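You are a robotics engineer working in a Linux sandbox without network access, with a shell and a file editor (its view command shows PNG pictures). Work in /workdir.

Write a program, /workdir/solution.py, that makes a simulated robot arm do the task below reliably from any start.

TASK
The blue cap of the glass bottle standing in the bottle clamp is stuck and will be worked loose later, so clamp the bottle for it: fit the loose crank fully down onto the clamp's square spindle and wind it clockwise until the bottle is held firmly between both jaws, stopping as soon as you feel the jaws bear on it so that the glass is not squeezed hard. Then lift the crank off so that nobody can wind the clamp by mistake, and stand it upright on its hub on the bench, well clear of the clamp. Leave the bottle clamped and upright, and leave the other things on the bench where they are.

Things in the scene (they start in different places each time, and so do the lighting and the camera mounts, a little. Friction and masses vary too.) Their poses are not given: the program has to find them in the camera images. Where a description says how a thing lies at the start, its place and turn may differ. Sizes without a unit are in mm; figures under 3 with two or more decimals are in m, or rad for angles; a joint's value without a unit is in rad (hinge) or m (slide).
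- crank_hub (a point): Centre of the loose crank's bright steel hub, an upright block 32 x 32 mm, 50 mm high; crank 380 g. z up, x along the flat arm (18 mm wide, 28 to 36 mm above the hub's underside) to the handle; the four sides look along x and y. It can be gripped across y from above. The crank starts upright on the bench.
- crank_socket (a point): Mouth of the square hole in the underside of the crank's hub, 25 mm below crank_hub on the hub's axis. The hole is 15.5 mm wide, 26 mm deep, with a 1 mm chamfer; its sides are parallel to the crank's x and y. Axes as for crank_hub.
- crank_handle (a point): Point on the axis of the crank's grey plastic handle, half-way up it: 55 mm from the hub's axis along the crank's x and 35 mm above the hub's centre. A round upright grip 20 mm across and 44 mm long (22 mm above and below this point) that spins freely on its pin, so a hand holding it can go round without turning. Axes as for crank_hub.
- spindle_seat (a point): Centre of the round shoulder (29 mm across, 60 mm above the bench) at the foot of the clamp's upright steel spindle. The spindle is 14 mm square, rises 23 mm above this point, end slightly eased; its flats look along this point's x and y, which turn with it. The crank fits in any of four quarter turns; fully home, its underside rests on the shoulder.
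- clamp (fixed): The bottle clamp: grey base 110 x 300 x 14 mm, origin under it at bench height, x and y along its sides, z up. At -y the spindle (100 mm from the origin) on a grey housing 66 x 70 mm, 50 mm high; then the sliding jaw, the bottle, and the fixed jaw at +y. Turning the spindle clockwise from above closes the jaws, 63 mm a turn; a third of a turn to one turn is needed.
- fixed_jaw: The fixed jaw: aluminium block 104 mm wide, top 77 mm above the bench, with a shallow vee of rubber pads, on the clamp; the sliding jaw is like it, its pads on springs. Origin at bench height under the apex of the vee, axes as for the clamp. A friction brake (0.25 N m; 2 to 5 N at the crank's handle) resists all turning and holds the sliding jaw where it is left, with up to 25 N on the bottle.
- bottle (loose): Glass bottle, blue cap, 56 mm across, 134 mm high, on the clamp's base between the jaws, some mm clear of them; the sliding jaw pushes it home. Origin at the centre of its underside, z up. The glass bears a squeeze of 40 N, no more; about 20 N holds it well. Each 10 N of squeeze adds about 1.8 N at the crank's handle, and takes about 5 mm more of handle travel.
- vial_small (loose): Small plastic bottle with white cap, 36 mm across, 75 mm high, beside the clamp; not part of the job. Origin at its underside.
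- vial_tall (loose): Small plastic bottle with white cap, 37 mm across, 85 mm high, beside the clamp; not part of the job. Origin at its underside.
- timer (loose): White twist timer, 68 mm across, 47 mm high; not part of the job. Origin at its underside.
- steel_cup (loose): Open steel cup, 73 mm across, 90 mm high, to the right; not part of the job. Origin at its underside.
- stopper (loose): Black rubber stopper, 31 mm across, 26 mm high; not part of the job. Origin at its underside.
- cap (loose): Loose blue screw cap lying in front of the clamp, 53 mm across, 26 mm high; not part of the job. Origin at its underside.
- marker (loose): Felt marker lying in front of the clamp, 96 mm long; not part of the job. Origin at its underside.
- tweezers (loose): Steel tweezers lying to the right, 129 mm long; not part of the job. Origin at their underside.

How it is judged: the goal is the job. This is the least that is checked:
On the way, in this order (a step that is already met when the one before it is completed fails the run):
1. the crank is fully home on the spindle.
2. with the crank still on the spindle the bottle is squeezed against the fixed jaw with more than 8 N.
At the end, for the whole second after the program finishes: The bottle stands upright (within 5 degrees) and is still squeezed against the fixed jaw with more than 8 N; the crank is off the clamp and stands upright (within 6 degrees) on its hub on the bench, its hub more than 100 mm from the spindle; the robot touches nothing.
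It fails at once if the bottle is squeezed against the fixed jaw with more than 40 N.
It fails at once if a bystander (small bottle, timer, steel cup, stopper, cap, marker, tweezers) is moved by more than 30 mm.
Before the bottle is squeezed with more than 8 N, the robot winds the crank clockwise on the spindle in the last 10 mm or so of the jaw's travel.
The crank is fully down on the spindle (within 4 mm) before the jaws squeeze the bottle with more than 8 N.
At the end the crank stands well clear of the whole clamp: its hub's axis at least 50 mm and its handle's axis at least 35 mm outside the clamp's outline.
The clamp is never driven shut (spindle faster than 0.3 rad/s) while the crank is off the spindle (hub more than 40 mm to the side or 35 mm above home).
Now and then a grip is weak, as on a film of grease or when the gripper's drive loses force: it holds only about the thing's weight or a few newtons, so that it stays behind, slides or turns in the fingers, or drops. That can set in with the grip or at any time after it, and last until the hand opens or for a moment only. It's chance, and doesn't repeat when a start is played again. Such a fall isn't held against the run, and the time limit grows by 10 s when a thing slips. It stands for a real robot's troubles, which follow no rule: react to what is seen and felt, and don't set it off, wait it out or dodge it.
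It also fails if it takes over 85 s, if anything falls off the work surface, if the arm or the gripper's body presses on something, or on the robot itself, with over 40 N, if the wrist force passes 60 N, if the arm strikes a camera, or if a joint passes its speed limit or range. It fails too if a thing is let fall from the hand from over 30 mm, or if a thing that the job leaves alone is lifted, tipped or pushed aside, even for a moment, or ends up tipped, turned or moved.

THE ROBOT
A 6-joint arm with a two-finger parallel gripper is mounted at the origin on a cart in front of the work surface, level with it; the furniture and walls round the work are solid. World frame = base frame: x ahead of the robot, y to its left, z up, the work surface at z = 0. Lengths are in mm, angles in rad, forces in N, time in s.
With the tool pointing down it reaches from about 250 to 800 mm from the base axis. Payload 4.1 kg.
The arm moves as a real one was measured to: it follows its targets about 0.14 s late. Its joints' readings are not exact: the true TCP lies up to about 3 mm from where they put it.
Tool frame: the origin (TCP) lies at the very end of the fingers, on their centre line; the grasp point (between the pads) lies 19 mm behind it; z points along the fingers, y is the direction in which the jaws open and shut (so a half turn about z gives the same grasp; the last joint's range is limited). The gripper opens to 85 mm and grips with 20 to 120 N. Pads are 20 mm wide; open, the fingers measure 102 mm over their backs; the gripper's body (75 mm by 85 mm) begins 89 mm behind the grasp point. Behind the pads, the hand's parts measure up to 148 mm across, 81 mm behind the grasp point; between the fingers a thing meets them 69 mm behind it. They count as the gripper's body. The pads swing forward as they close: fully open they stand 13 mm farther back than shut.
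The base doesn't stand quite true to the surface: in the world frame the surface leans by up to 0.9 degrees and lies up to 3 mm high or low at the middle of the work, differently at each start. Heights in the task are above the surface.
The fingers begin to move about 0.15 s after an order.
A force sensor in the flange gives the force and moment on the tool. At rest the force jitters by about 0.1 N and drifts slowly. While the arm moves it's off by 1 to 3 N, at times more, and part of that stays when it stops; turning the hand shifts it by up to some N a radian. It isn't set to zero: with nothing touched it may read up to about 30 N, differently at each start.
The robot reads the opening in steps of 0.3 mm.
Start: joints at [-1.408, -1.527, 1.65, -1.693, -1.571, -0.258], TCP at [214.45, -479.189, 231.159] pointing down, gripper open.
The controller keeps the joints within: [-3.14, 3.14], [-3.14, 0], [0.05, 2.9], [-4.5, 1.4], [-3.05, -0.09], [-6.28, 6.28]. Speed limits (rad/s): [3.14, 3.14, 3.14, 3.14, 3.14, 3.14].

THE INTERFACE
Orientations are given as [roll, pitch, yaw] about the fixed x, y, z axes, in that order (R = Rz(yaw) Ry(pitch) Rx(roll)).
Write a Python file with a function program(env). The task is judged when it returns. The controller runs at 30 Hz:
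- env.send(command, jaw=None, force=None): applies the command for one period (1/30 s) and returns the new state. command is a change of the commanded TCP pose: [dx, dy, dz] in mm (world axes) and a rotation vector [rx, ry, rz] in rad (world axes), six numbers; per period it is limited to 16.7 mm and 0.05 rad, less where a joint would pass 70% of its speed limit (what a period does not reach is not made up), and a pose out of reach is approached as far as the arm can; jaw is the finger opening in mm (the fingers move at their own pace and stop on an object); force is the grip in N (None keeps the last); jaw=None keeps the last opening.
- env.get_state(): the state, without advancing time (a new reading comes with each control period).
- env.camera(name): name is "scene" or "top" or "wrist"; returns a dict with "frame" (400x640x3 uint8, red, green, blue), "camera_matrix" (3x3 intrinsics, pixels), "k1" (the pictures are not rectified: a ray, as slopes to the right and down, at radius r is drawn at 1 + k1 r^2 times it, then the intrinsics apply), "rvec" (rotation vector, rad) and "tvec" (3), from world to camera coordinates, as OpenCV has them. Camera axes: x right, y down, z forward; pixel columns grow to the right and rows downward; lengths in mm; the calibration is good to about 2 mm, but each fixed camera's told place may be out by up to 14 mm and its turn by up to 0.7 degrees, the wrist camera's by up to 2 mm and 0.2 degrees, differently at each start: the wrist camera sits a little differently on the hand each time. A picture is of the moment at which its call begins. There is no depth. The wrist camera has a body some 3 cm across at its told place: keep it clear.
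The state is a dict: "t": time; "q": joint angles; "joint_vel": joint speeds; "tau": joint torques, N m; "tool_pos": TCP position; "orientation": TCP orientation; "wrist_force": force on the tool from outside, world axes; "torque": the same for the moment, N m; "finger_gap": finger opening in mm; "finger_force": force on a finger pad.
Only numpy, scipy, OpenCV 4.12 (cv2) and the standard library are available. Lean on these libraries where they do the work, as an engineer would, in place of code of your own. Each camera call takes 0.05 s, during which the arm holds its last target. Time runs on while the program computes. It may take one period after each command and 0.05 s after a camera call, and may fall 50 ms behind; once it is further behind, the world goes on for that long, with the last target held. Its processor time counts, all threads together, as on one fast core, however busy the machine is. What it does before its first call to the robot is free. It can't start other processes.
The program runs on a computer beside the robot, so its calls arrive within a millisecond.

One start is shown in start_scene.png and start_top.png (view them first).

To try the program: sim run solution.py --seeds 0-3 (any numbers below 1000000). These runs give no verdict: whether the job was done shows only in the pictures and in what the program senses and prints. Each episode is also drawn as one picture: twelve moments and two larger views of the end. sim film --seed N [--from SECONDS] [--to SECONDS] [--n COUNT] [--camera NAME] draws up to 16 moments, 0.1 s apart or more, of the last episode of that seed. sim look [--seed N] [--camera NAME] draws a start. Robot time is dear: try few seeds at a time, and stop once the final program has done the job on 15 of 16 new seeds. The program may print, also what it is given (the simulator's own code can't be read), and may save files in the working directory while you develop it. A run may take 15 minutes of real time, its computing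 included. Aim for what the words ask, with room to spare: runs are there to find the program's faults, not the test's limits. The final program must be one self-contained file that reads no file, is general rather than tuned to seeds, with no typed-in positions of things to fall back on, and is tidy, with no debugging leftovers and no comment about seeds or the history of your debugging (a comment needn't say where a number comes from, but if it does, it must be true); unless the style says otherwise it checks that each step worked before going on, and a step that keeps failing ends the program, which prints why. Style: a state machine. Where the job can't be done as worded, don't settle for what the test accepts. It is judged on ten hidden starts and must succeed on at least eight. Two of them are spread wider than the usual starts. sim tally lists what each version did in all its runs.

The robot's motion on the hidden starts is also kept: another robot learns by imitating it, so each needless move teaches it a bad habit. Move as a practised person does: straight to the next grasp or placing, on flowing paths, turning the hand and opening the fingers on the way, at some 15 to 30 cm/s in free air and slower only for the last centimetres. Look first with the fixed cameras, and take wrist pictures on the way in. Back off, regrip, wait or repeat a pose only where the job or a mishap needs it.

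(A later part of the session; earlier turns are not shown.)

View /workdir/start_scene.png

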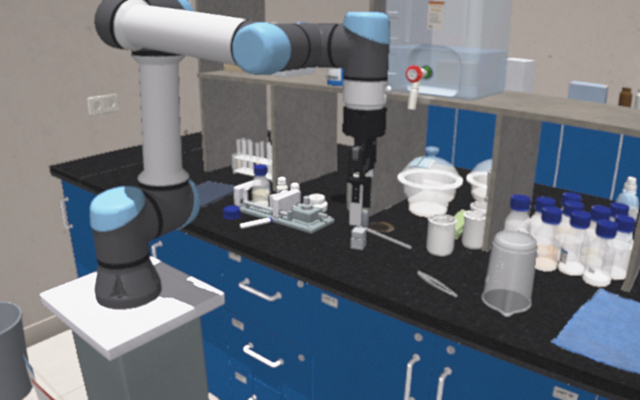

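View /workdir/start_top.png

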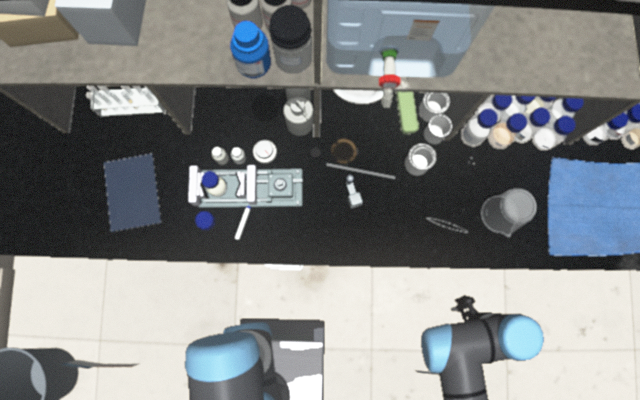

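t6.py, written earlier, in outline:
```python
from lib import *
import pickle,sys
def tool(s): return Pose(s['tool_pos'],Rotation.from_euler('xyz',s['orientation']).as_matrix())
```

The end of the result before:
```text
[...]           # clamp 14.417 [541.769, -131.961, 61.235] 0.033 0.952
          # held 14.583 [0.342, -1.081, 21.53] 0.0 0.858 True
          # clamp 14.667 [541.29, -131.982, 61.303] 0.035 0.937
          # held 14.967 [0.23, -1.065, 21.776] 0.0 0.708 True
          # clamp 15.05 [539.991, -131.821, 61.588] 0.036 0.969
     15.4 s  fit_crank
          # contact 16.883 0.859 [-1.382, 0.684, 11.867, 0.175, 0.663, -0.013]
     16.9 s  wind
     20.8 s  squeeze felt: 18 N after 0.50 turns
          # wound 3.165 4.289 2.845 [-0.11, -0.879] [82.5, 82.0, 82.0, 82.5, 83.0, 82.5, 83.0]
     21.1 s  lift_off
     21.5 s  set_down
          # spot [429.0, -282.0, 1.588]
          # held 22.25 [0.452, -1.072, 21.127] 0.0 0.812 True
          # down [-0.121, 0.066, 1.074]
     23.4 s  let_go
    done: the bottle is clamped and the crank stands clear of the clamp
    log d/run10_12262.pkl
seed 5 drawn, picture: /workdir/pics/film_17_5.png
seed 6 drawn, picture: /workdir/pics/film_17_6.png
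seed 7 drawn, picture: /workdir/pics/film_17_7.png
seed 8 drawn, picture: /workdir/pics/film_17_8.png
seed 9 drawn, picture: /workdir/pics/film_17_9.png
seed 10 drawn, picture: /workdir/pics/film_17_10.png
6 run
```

```bash
cd /workdir; cat > t10.py <<'E'
import pickle,sys,numpy as np,cv2
ims=[]
for f in sys.argv[1:]:
    log,_=pickle.load(open(f,'rb')); S=[l[2] for l in log]
    yaw=np.unwrap([s['orientation'][2] for s in S]); T=np.array([s['torque'][2] for s in S]); P=np.array([s['tool_pos'] for s in S]); on=(P[:,2]<92)&(P[:,2]>75)
    im=np.full((400,900,3),255,np.uint8); X=lambda y:int((3-y)*100); Y=lambda t:int(200-t*140)
    for k in range(-6,4): cv2.line(im,(X(k),0),(X(k),400),(220,)*3); cv2.putText(im,str(k),(X(k),395),0,.4,(0,0,0))
    for t in np.arange(-1.4,1.5,.2): cv2.line(im,(0,Y(t)),(900,Y(t)),(220,)*3); cv2.putText(im,'%.1f'%t,(0,Y(t)),0,.4,(0,0,0))
    for y,t,o in zip(yaw,T,on): cv2.circle(im,(X(y),Y(t)),1,(0,0,255) if o else (255,0,0),-1)
    cv2.putText(im,f,(600,20),0,.6,(0,0,0)); ims.append(im)
ims+=[ims[0]*0]*(len(ims)%2)
cv2.imwrite('a.png',np.vstack([np.hstack(ims[i:i+2]) for i in range(0,len(ims),2)]))
E
python3 t10.py d/run5_* d/run6_* d/run7_* d/run8_* d/run9_* d/run10_* d/run3_* d/run4_*; python3 pl.py d/run5_2817.pkl b.png
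```

View /workdir/a.png

View /workdir/b.png

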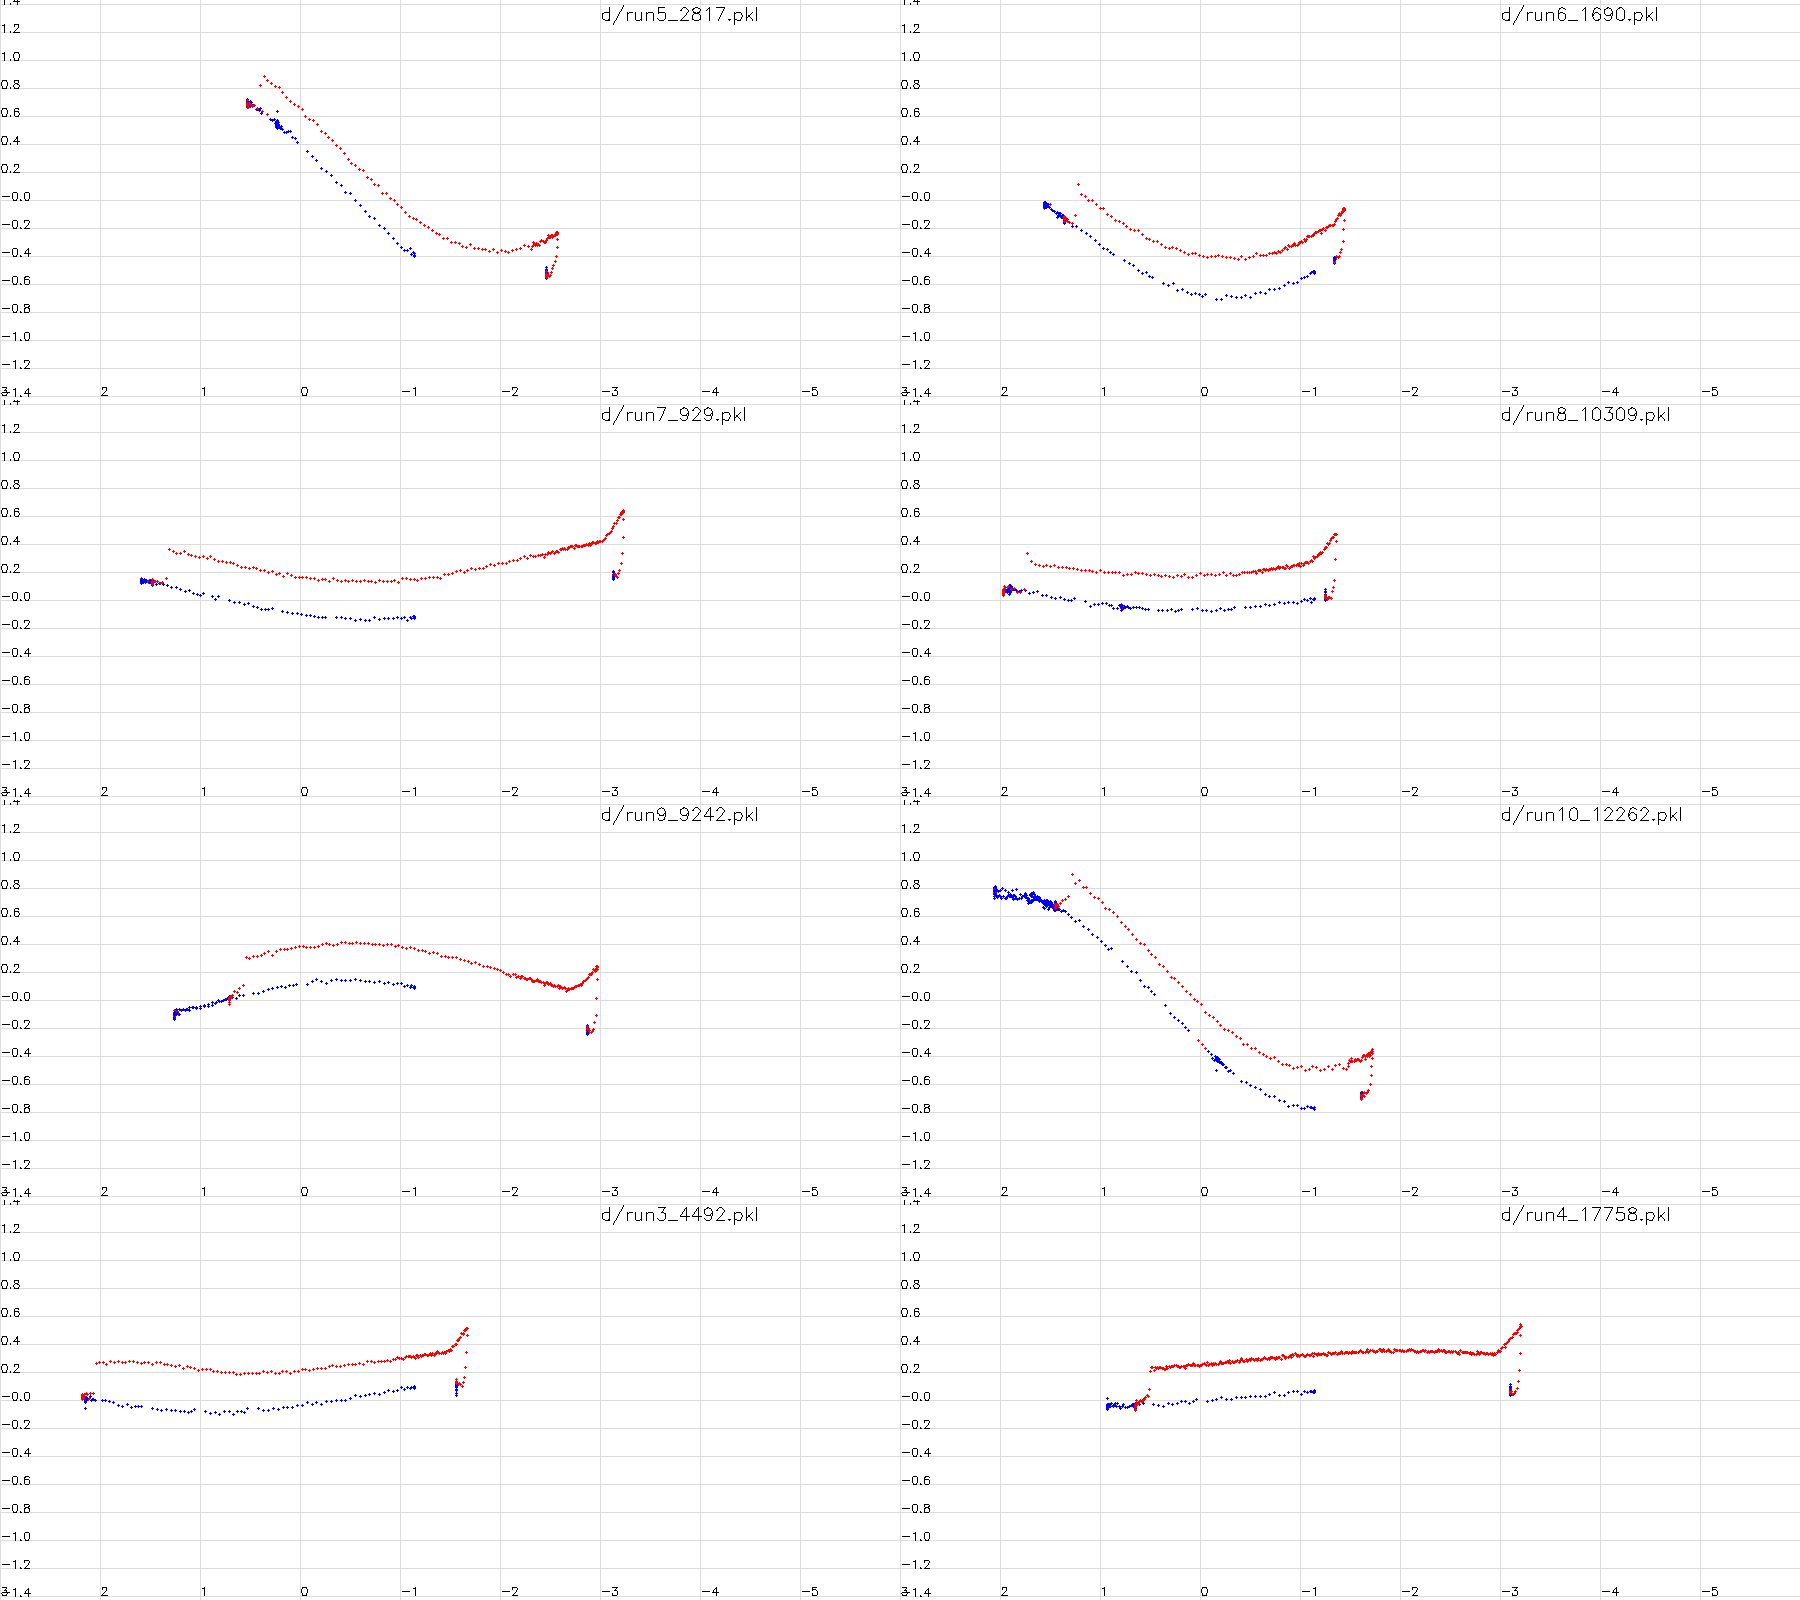

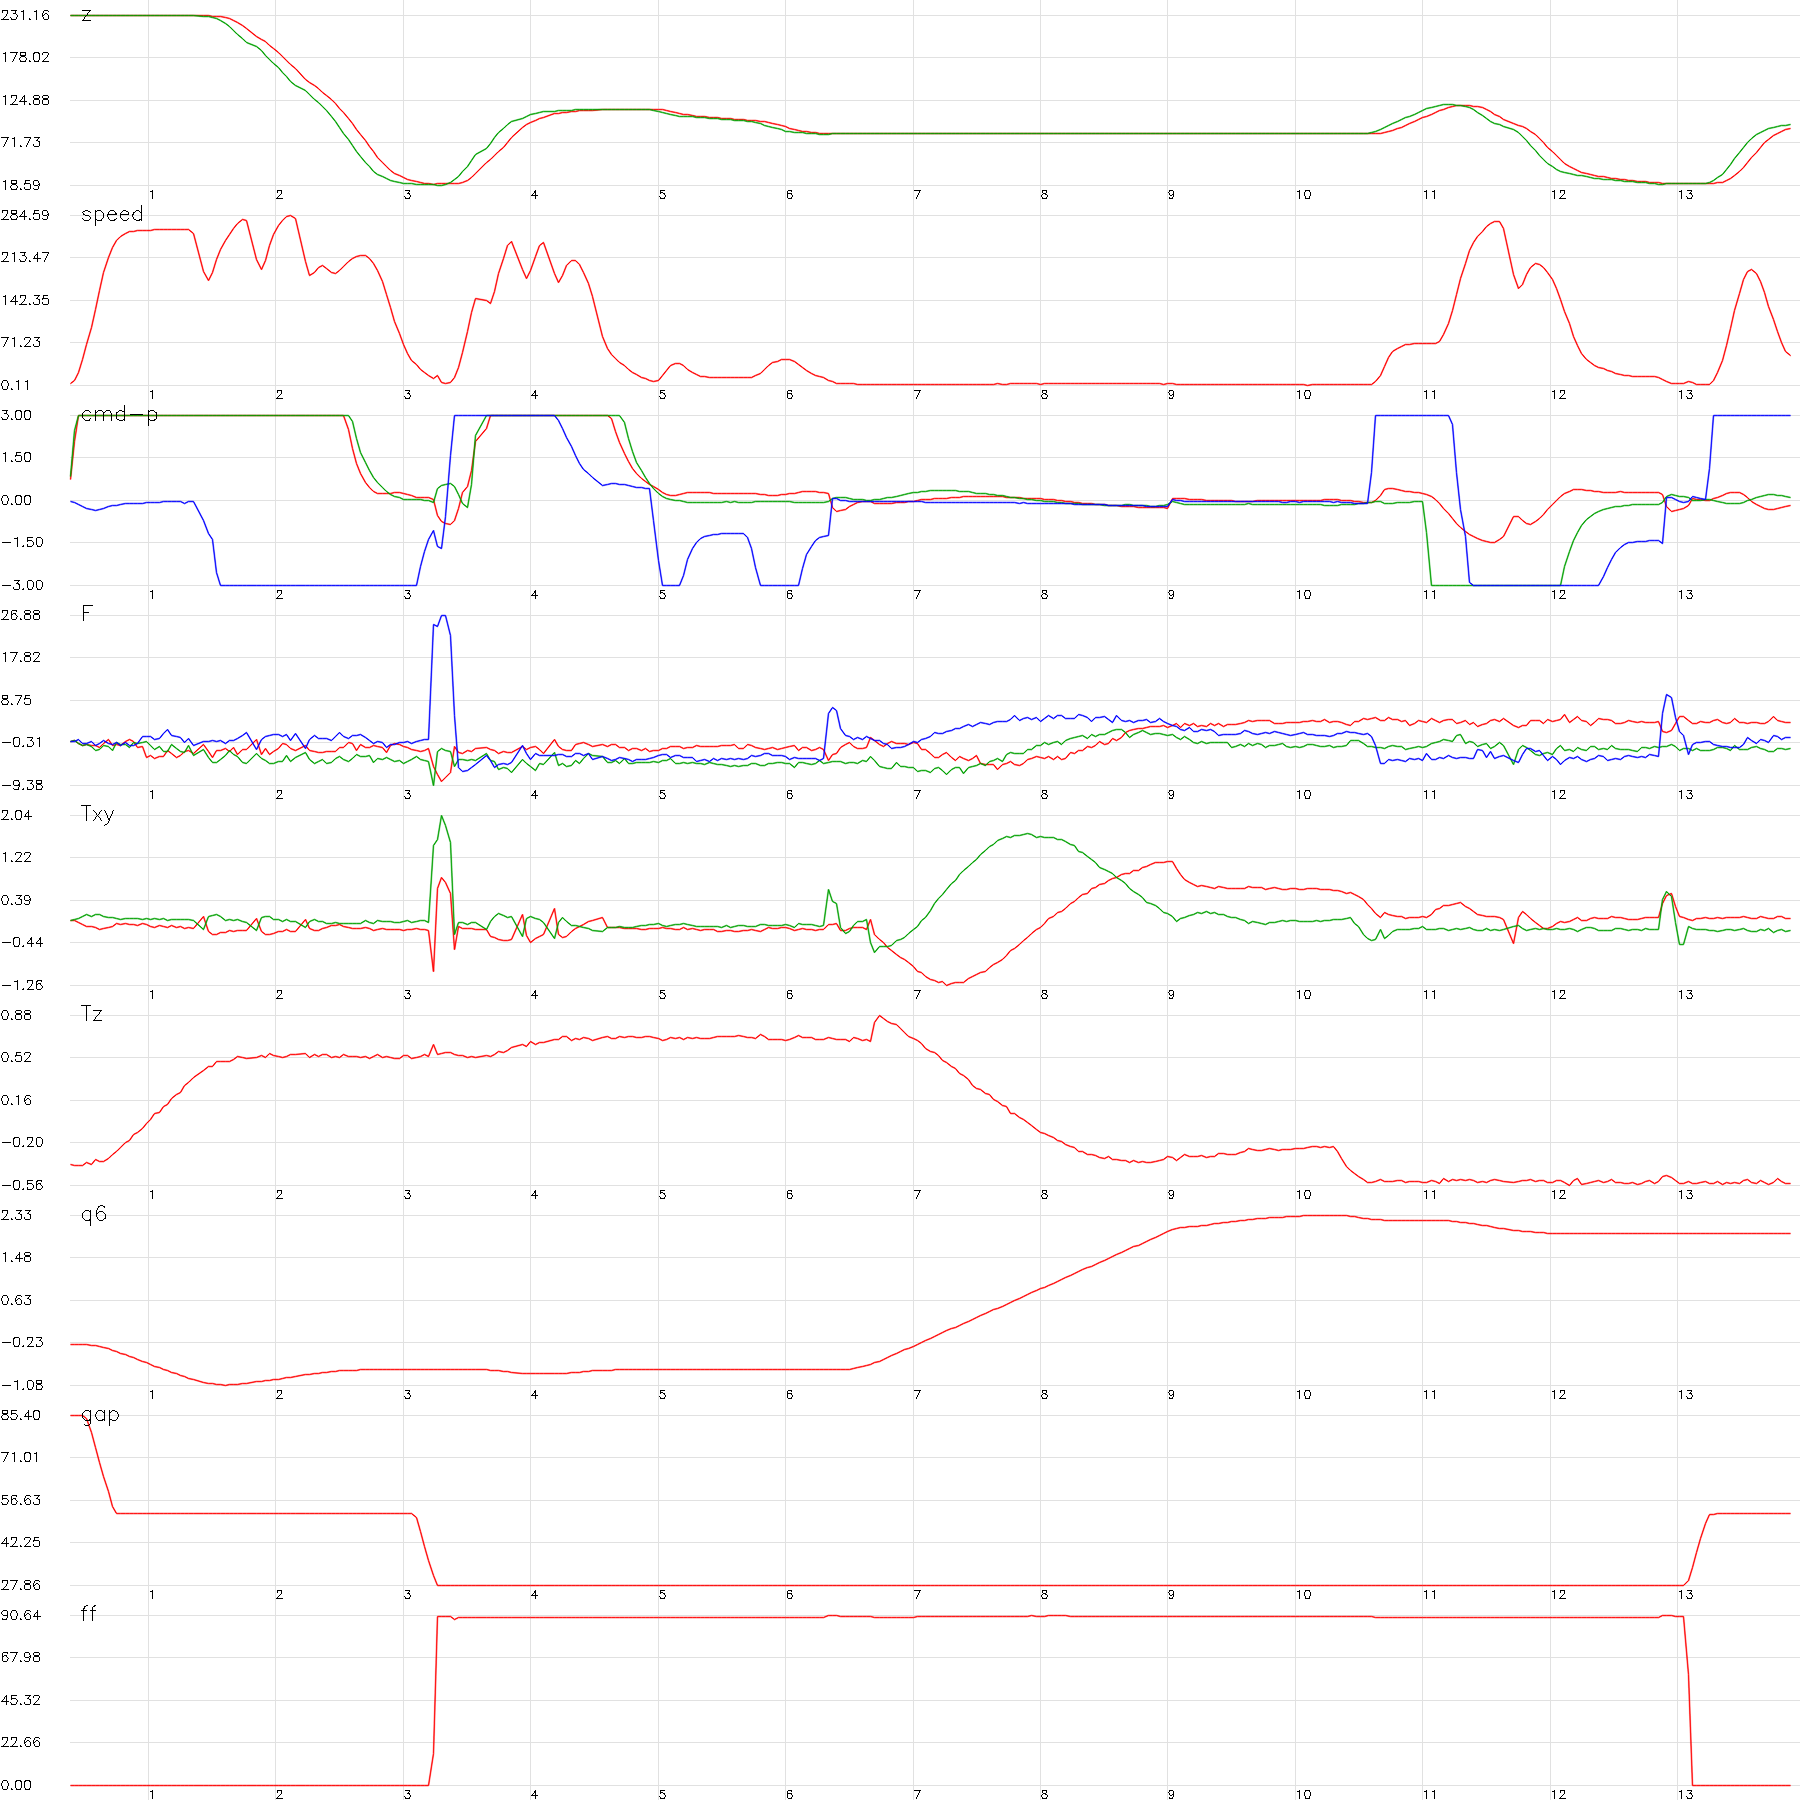

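```bash
cd /workdir; cat > t11.py <<'E'
import pickle,sys,numpy as np,cv2
ims=[]
for f in sys.argv[1:]:
    log,_=pickle.load(open(f,'rb')); S=[l[2] for l in log]
    yaw=np.unwrap([s['orientation'][2] for s in S]); T=np.array([s['torque'][2] for s in S]); P=np.array([s['tool_pos'] for s in S]); F=np.array([s['wrist_force'] for s in S]); w=np.array([l[0][5] for l in log])
    on=(P[:,2]<92)&(P[:,2]>75)&(np.abs(np.gradient(P[:,2]))<.1)&(w<0); i=np.flatnonzero(on); y0=yaw[i[0]]; ye=yaw[i].min()
    wind=on&(yaw<y0-.35)&(yaw>ye+.3); free=(np.arange(len(T))<i[0])&(P[:,2]>112)
    A=np.c_[np.ones(len(T)),np.cos(yaw),np.sin(yaw),on]
    m=wind|free; c=np.linalg.lstsq(A[m],T[m],rcond=None)[0]; r=T-A@c
    cf=np.linalg.lstsq(A[free,:3],F[free],rcond=None)[0]
    print(f,c.round(3),r[wind].std().round(4),r[free].std().round(4),cf[1:].T.round(1).tolist())
    im=np.full((300,900,3),255,np.uint8); X=lambda y:int((3-y)*130); Y=lambda t:int(220-t*800)
    for k in range(-6,4): cv2.line(im,(X(k),0),(X(k),400),(220,)*3); cv2.putText(im,str(k),(X(k),295),0,.4,(0,0,0))
    for t in np.arange(-.1,.3,.05): cv2.line(im,(0,Y(t)),(900,Y(t)),(220,)*3); cv2.putText(im,'%.2f'%t,(0,Y(t)),0,.4,(0,0,0))
    for y,t,o in zip(yaw,r,on): cv2.circle(im,(X(y),Y(t)),1,(0,0,255) if o else (255,0,0),-1)
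    cv2.putText(im,f,(300,20),0,.6,(0,0,0)); ims.append(im)
ims+=[ims[0]*0]*(len(ims)%2)
cv2.imwrite('a.png',np.vstack([np.hstack(ims[i:i+2]) for i in range(0,len(ims),2)]))
E
python3 t11.py d/run5_* d/run6_* d/run7_* d/run8_* d/run9_* d/run10_* d/run3_* d/run4_* d/run2_* d/run1_*; sed -n '/^seed 8: ran/,/wind/p;/^seed 10: ran/,/wind$/p' o.txt | grep -v 'held\|# crank'; python3 - <<'E'
import pickle,glob
from t6 import *
for k in range(5,11):
    log,pics=pickle.load(open(glob.glob(f'd/run{k}_*')[0],'rb')); truth(log)
E
```

View /workdir/a.png

```text
d/run5_2817.pkl [0.109 0.282 0.679 0.26 ] 0.0086 0.0117 [[-4.6, 0.8], [1.0, -3.1], [10.3, -4.4]]
d/run6_1690.pkl [-0.176 -0.497  0.147  0.268] 0.0103 0.0107 [[-2.8, -3.3], [3.2, -3.1], [3.3, -0.7]]
d/run7_929.pkl [ 0.029 -0.132  0.104  0.267] 0.0072 0.0073 [[0.5, -2.2], [2.7, 0.1], [3.9, -0.4]]
d/run8_10309.pkl [ 0.047 -0.123 -0.017  0.253] 0.0076 0.0072 [[5.1, 5.3], [-5.6, 3.6], [0.6, 0.3]]
d/run9_9242.pkl [-0.069  0.183 -0.098  0.265] 0.0072 0.0075 [[2.4, -1.7], [3.8, 2.2], [0.3, -0.0]]
d/run10_12262.pkl [ 0.005 -0.317  0.707  0.276] 0.0087 0.009 [[-1.3, 2.2], [-2.0, -1.2], [0.7, -2.2]]
d/run3_4492.pkl [ 0.032 -0.079 -0.064  0.264] 0.0183 0.0207 [[0.7, 4.0], [-4.0, 1.0], [2.3, 0.5]]
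d/run4_17758.pkl [ 0.022 -0.032 -0.059  0.261] 0.0061 0.0071 [[1.9, -1.0], [-0.1, 2.0], [1.1, -1.7]]
d/run2_838.pkl [ 0.006  0.003 -0.039  0.267] 0.0059 0.0057 [[0.7, -1.5], [2.4, -1.1], [-0.7, 0.8]]
d/run1_20289.pkl [ 0.08  -0.04  -0.05   0.259] 0.0062 0.0064 [[-6.0, -4.0], [6.3, -6.9], [7.4, -3.6]]
seed 8: ran (18.88 s, 0.28 s of it while the program computed)
  peaks (forces smoothed over 0.04 s; joint_speed as a share of its limit): {'wrist_N': 21.7, 'joint_speed': 0.43}
  printed:
      0.0 s  look
      0.0 s  approach
      2.5 s  grip
      2.9 s  carry
          # clamp 4.517 [553.975, 57.804, 60.558] 0.14 0.862
          #    spindle 20.39 0.888 None
          # clamp 4.833 [553.394, 57.237, 60.892] 0.142 0.942
          #    spindle 18.919 0.864 95.0
          # clamp 5.183 [553.265, 56.734, 60.567] 0.145 0.989
          #    spindle 0.0 0.0 95.5
      5.8 s  fit_crank
          # contact 6.417 20.139 [-1.811, 0.819, 10.27, -0.043, 0.636, -0.028]
          # contact 8.917 -0.757 [-2.266, 0.086, 15.212, -0.537, 0.983, -0.033]
      8.9 s  wind
seed 10: ran (25.75 s, 0.07 s of it while the program computed)
  peaks (forces smoothed over 0.04 s; joint_speed as a share of its limit): {'wrist_N': 23.51, 'joint_speed': 0.52}
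  printed:
      0.0 s  look
      0.0 s  approach
          # clamp 1.017 [542.426, -125.176, 58.279] 0.032 0.935
          #    spindle -7.344 0.373 None
          # clamp 1.433 [540.482, -126.719, 59.714] 0.038 0.956
          #    spindle -6.756 0.513 82.5
          # clamp 1.817 [539.555, -127.608, 61.097] 0.037 0.965
          #    spindle -7.217 0.61 82.0
      2.5 s  grip
      2.9 s  carry
          # clamp 3.233 [538.565, -127.458, 61.142] 0.036 0.83
          #    spindle 0.0 0.0 None
          # clamp 3.583 [538.584, -128.386, 61.555] 0.038 0.943
          #    spindle -7.53 0.797 82.0
          # clamp 3.867 [538.487, -129.354, 61.962] 0.037 0.988
          #    spindle -5.695 0.985 82.5
          # clamp 4.217 [538.356, -130.15, 61.828] 0.036 0.948
          #    spindle 0.0 0.0 83.0
      4.7 s  fit_crank
          # contact 5.383 20.349 [-1.492, 1.701, 12.367, 0.321, 0.475, 0.033]
     10.4 s  the crank does not go home on the spindle
     10.4 s  lift_off
     10.6 s  set_down
          # spot [432.0, -327.0, 1.828]
          # down [-0.077, 0.046, -0.344]
     12.7 s  let_go
     13.0 s  approach
     13.1 s  grip
     13.5 s  carry
          # clamp 14.133 [542.373, -131.684, 61.076] 0.036 0.93
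          #    spindle 0.0 0.0 None
          # clamp 14.417 [541.769, -131.961, 61.235] 0.033 0.952
          #    spindle -7.361 1.039 None
          # clamp 14.667 [541.29, -131.982, 61.303] 0.035 0.937
          #    spindle -7.701 0.891 82.5
          # clamp 15.05 [539.991, -131.821, 61.588] 0.036 0.969
          #    spindle 0.0 0.0 83.0
     15.4 s  fit_crank
          # contact 16.883 0.859 [-1.382, 0.684, 11.867, 0.175, 0.663, -0.013]
     16.9 s  wind
aim error world (-0.08-0.45j) tool (-0.3+0.35j) ecc (1.47-0.23j) takeup 0.134 yaw 0.52 seat tcp z 82.5
aim error world (-0.41-0.07j) tool (-0.15-0.39j) ecc (-1.63-0.3j) takeup 0.134 yaw 1.35 seat tcp z 84.5
aim error world (0.26+0j) tool (0.03+0.26j) ecc (-0.92+0.34j) takeup 0.169 yaw 1.47 seat tcp z 85.8
aim error world (-1.44+1.13j) tool (1.54-0.99j) ecc (-1.06-0.09j) takeup 0.184 yaw 1.90 seat tcp z 84.4
aim error world (0.51+0.45j) tool (0.68-0.01j) ecc (-0.76-0.36j) takeup 0.171 yaw 0.71 seat tcp z 78.8
aim error world (0.21-0.44j) tool (-0.41+0.26j) ecc (-2.57-0.23j) takeup 0.169 yaw 1.45 seat tcp z 83.2
```

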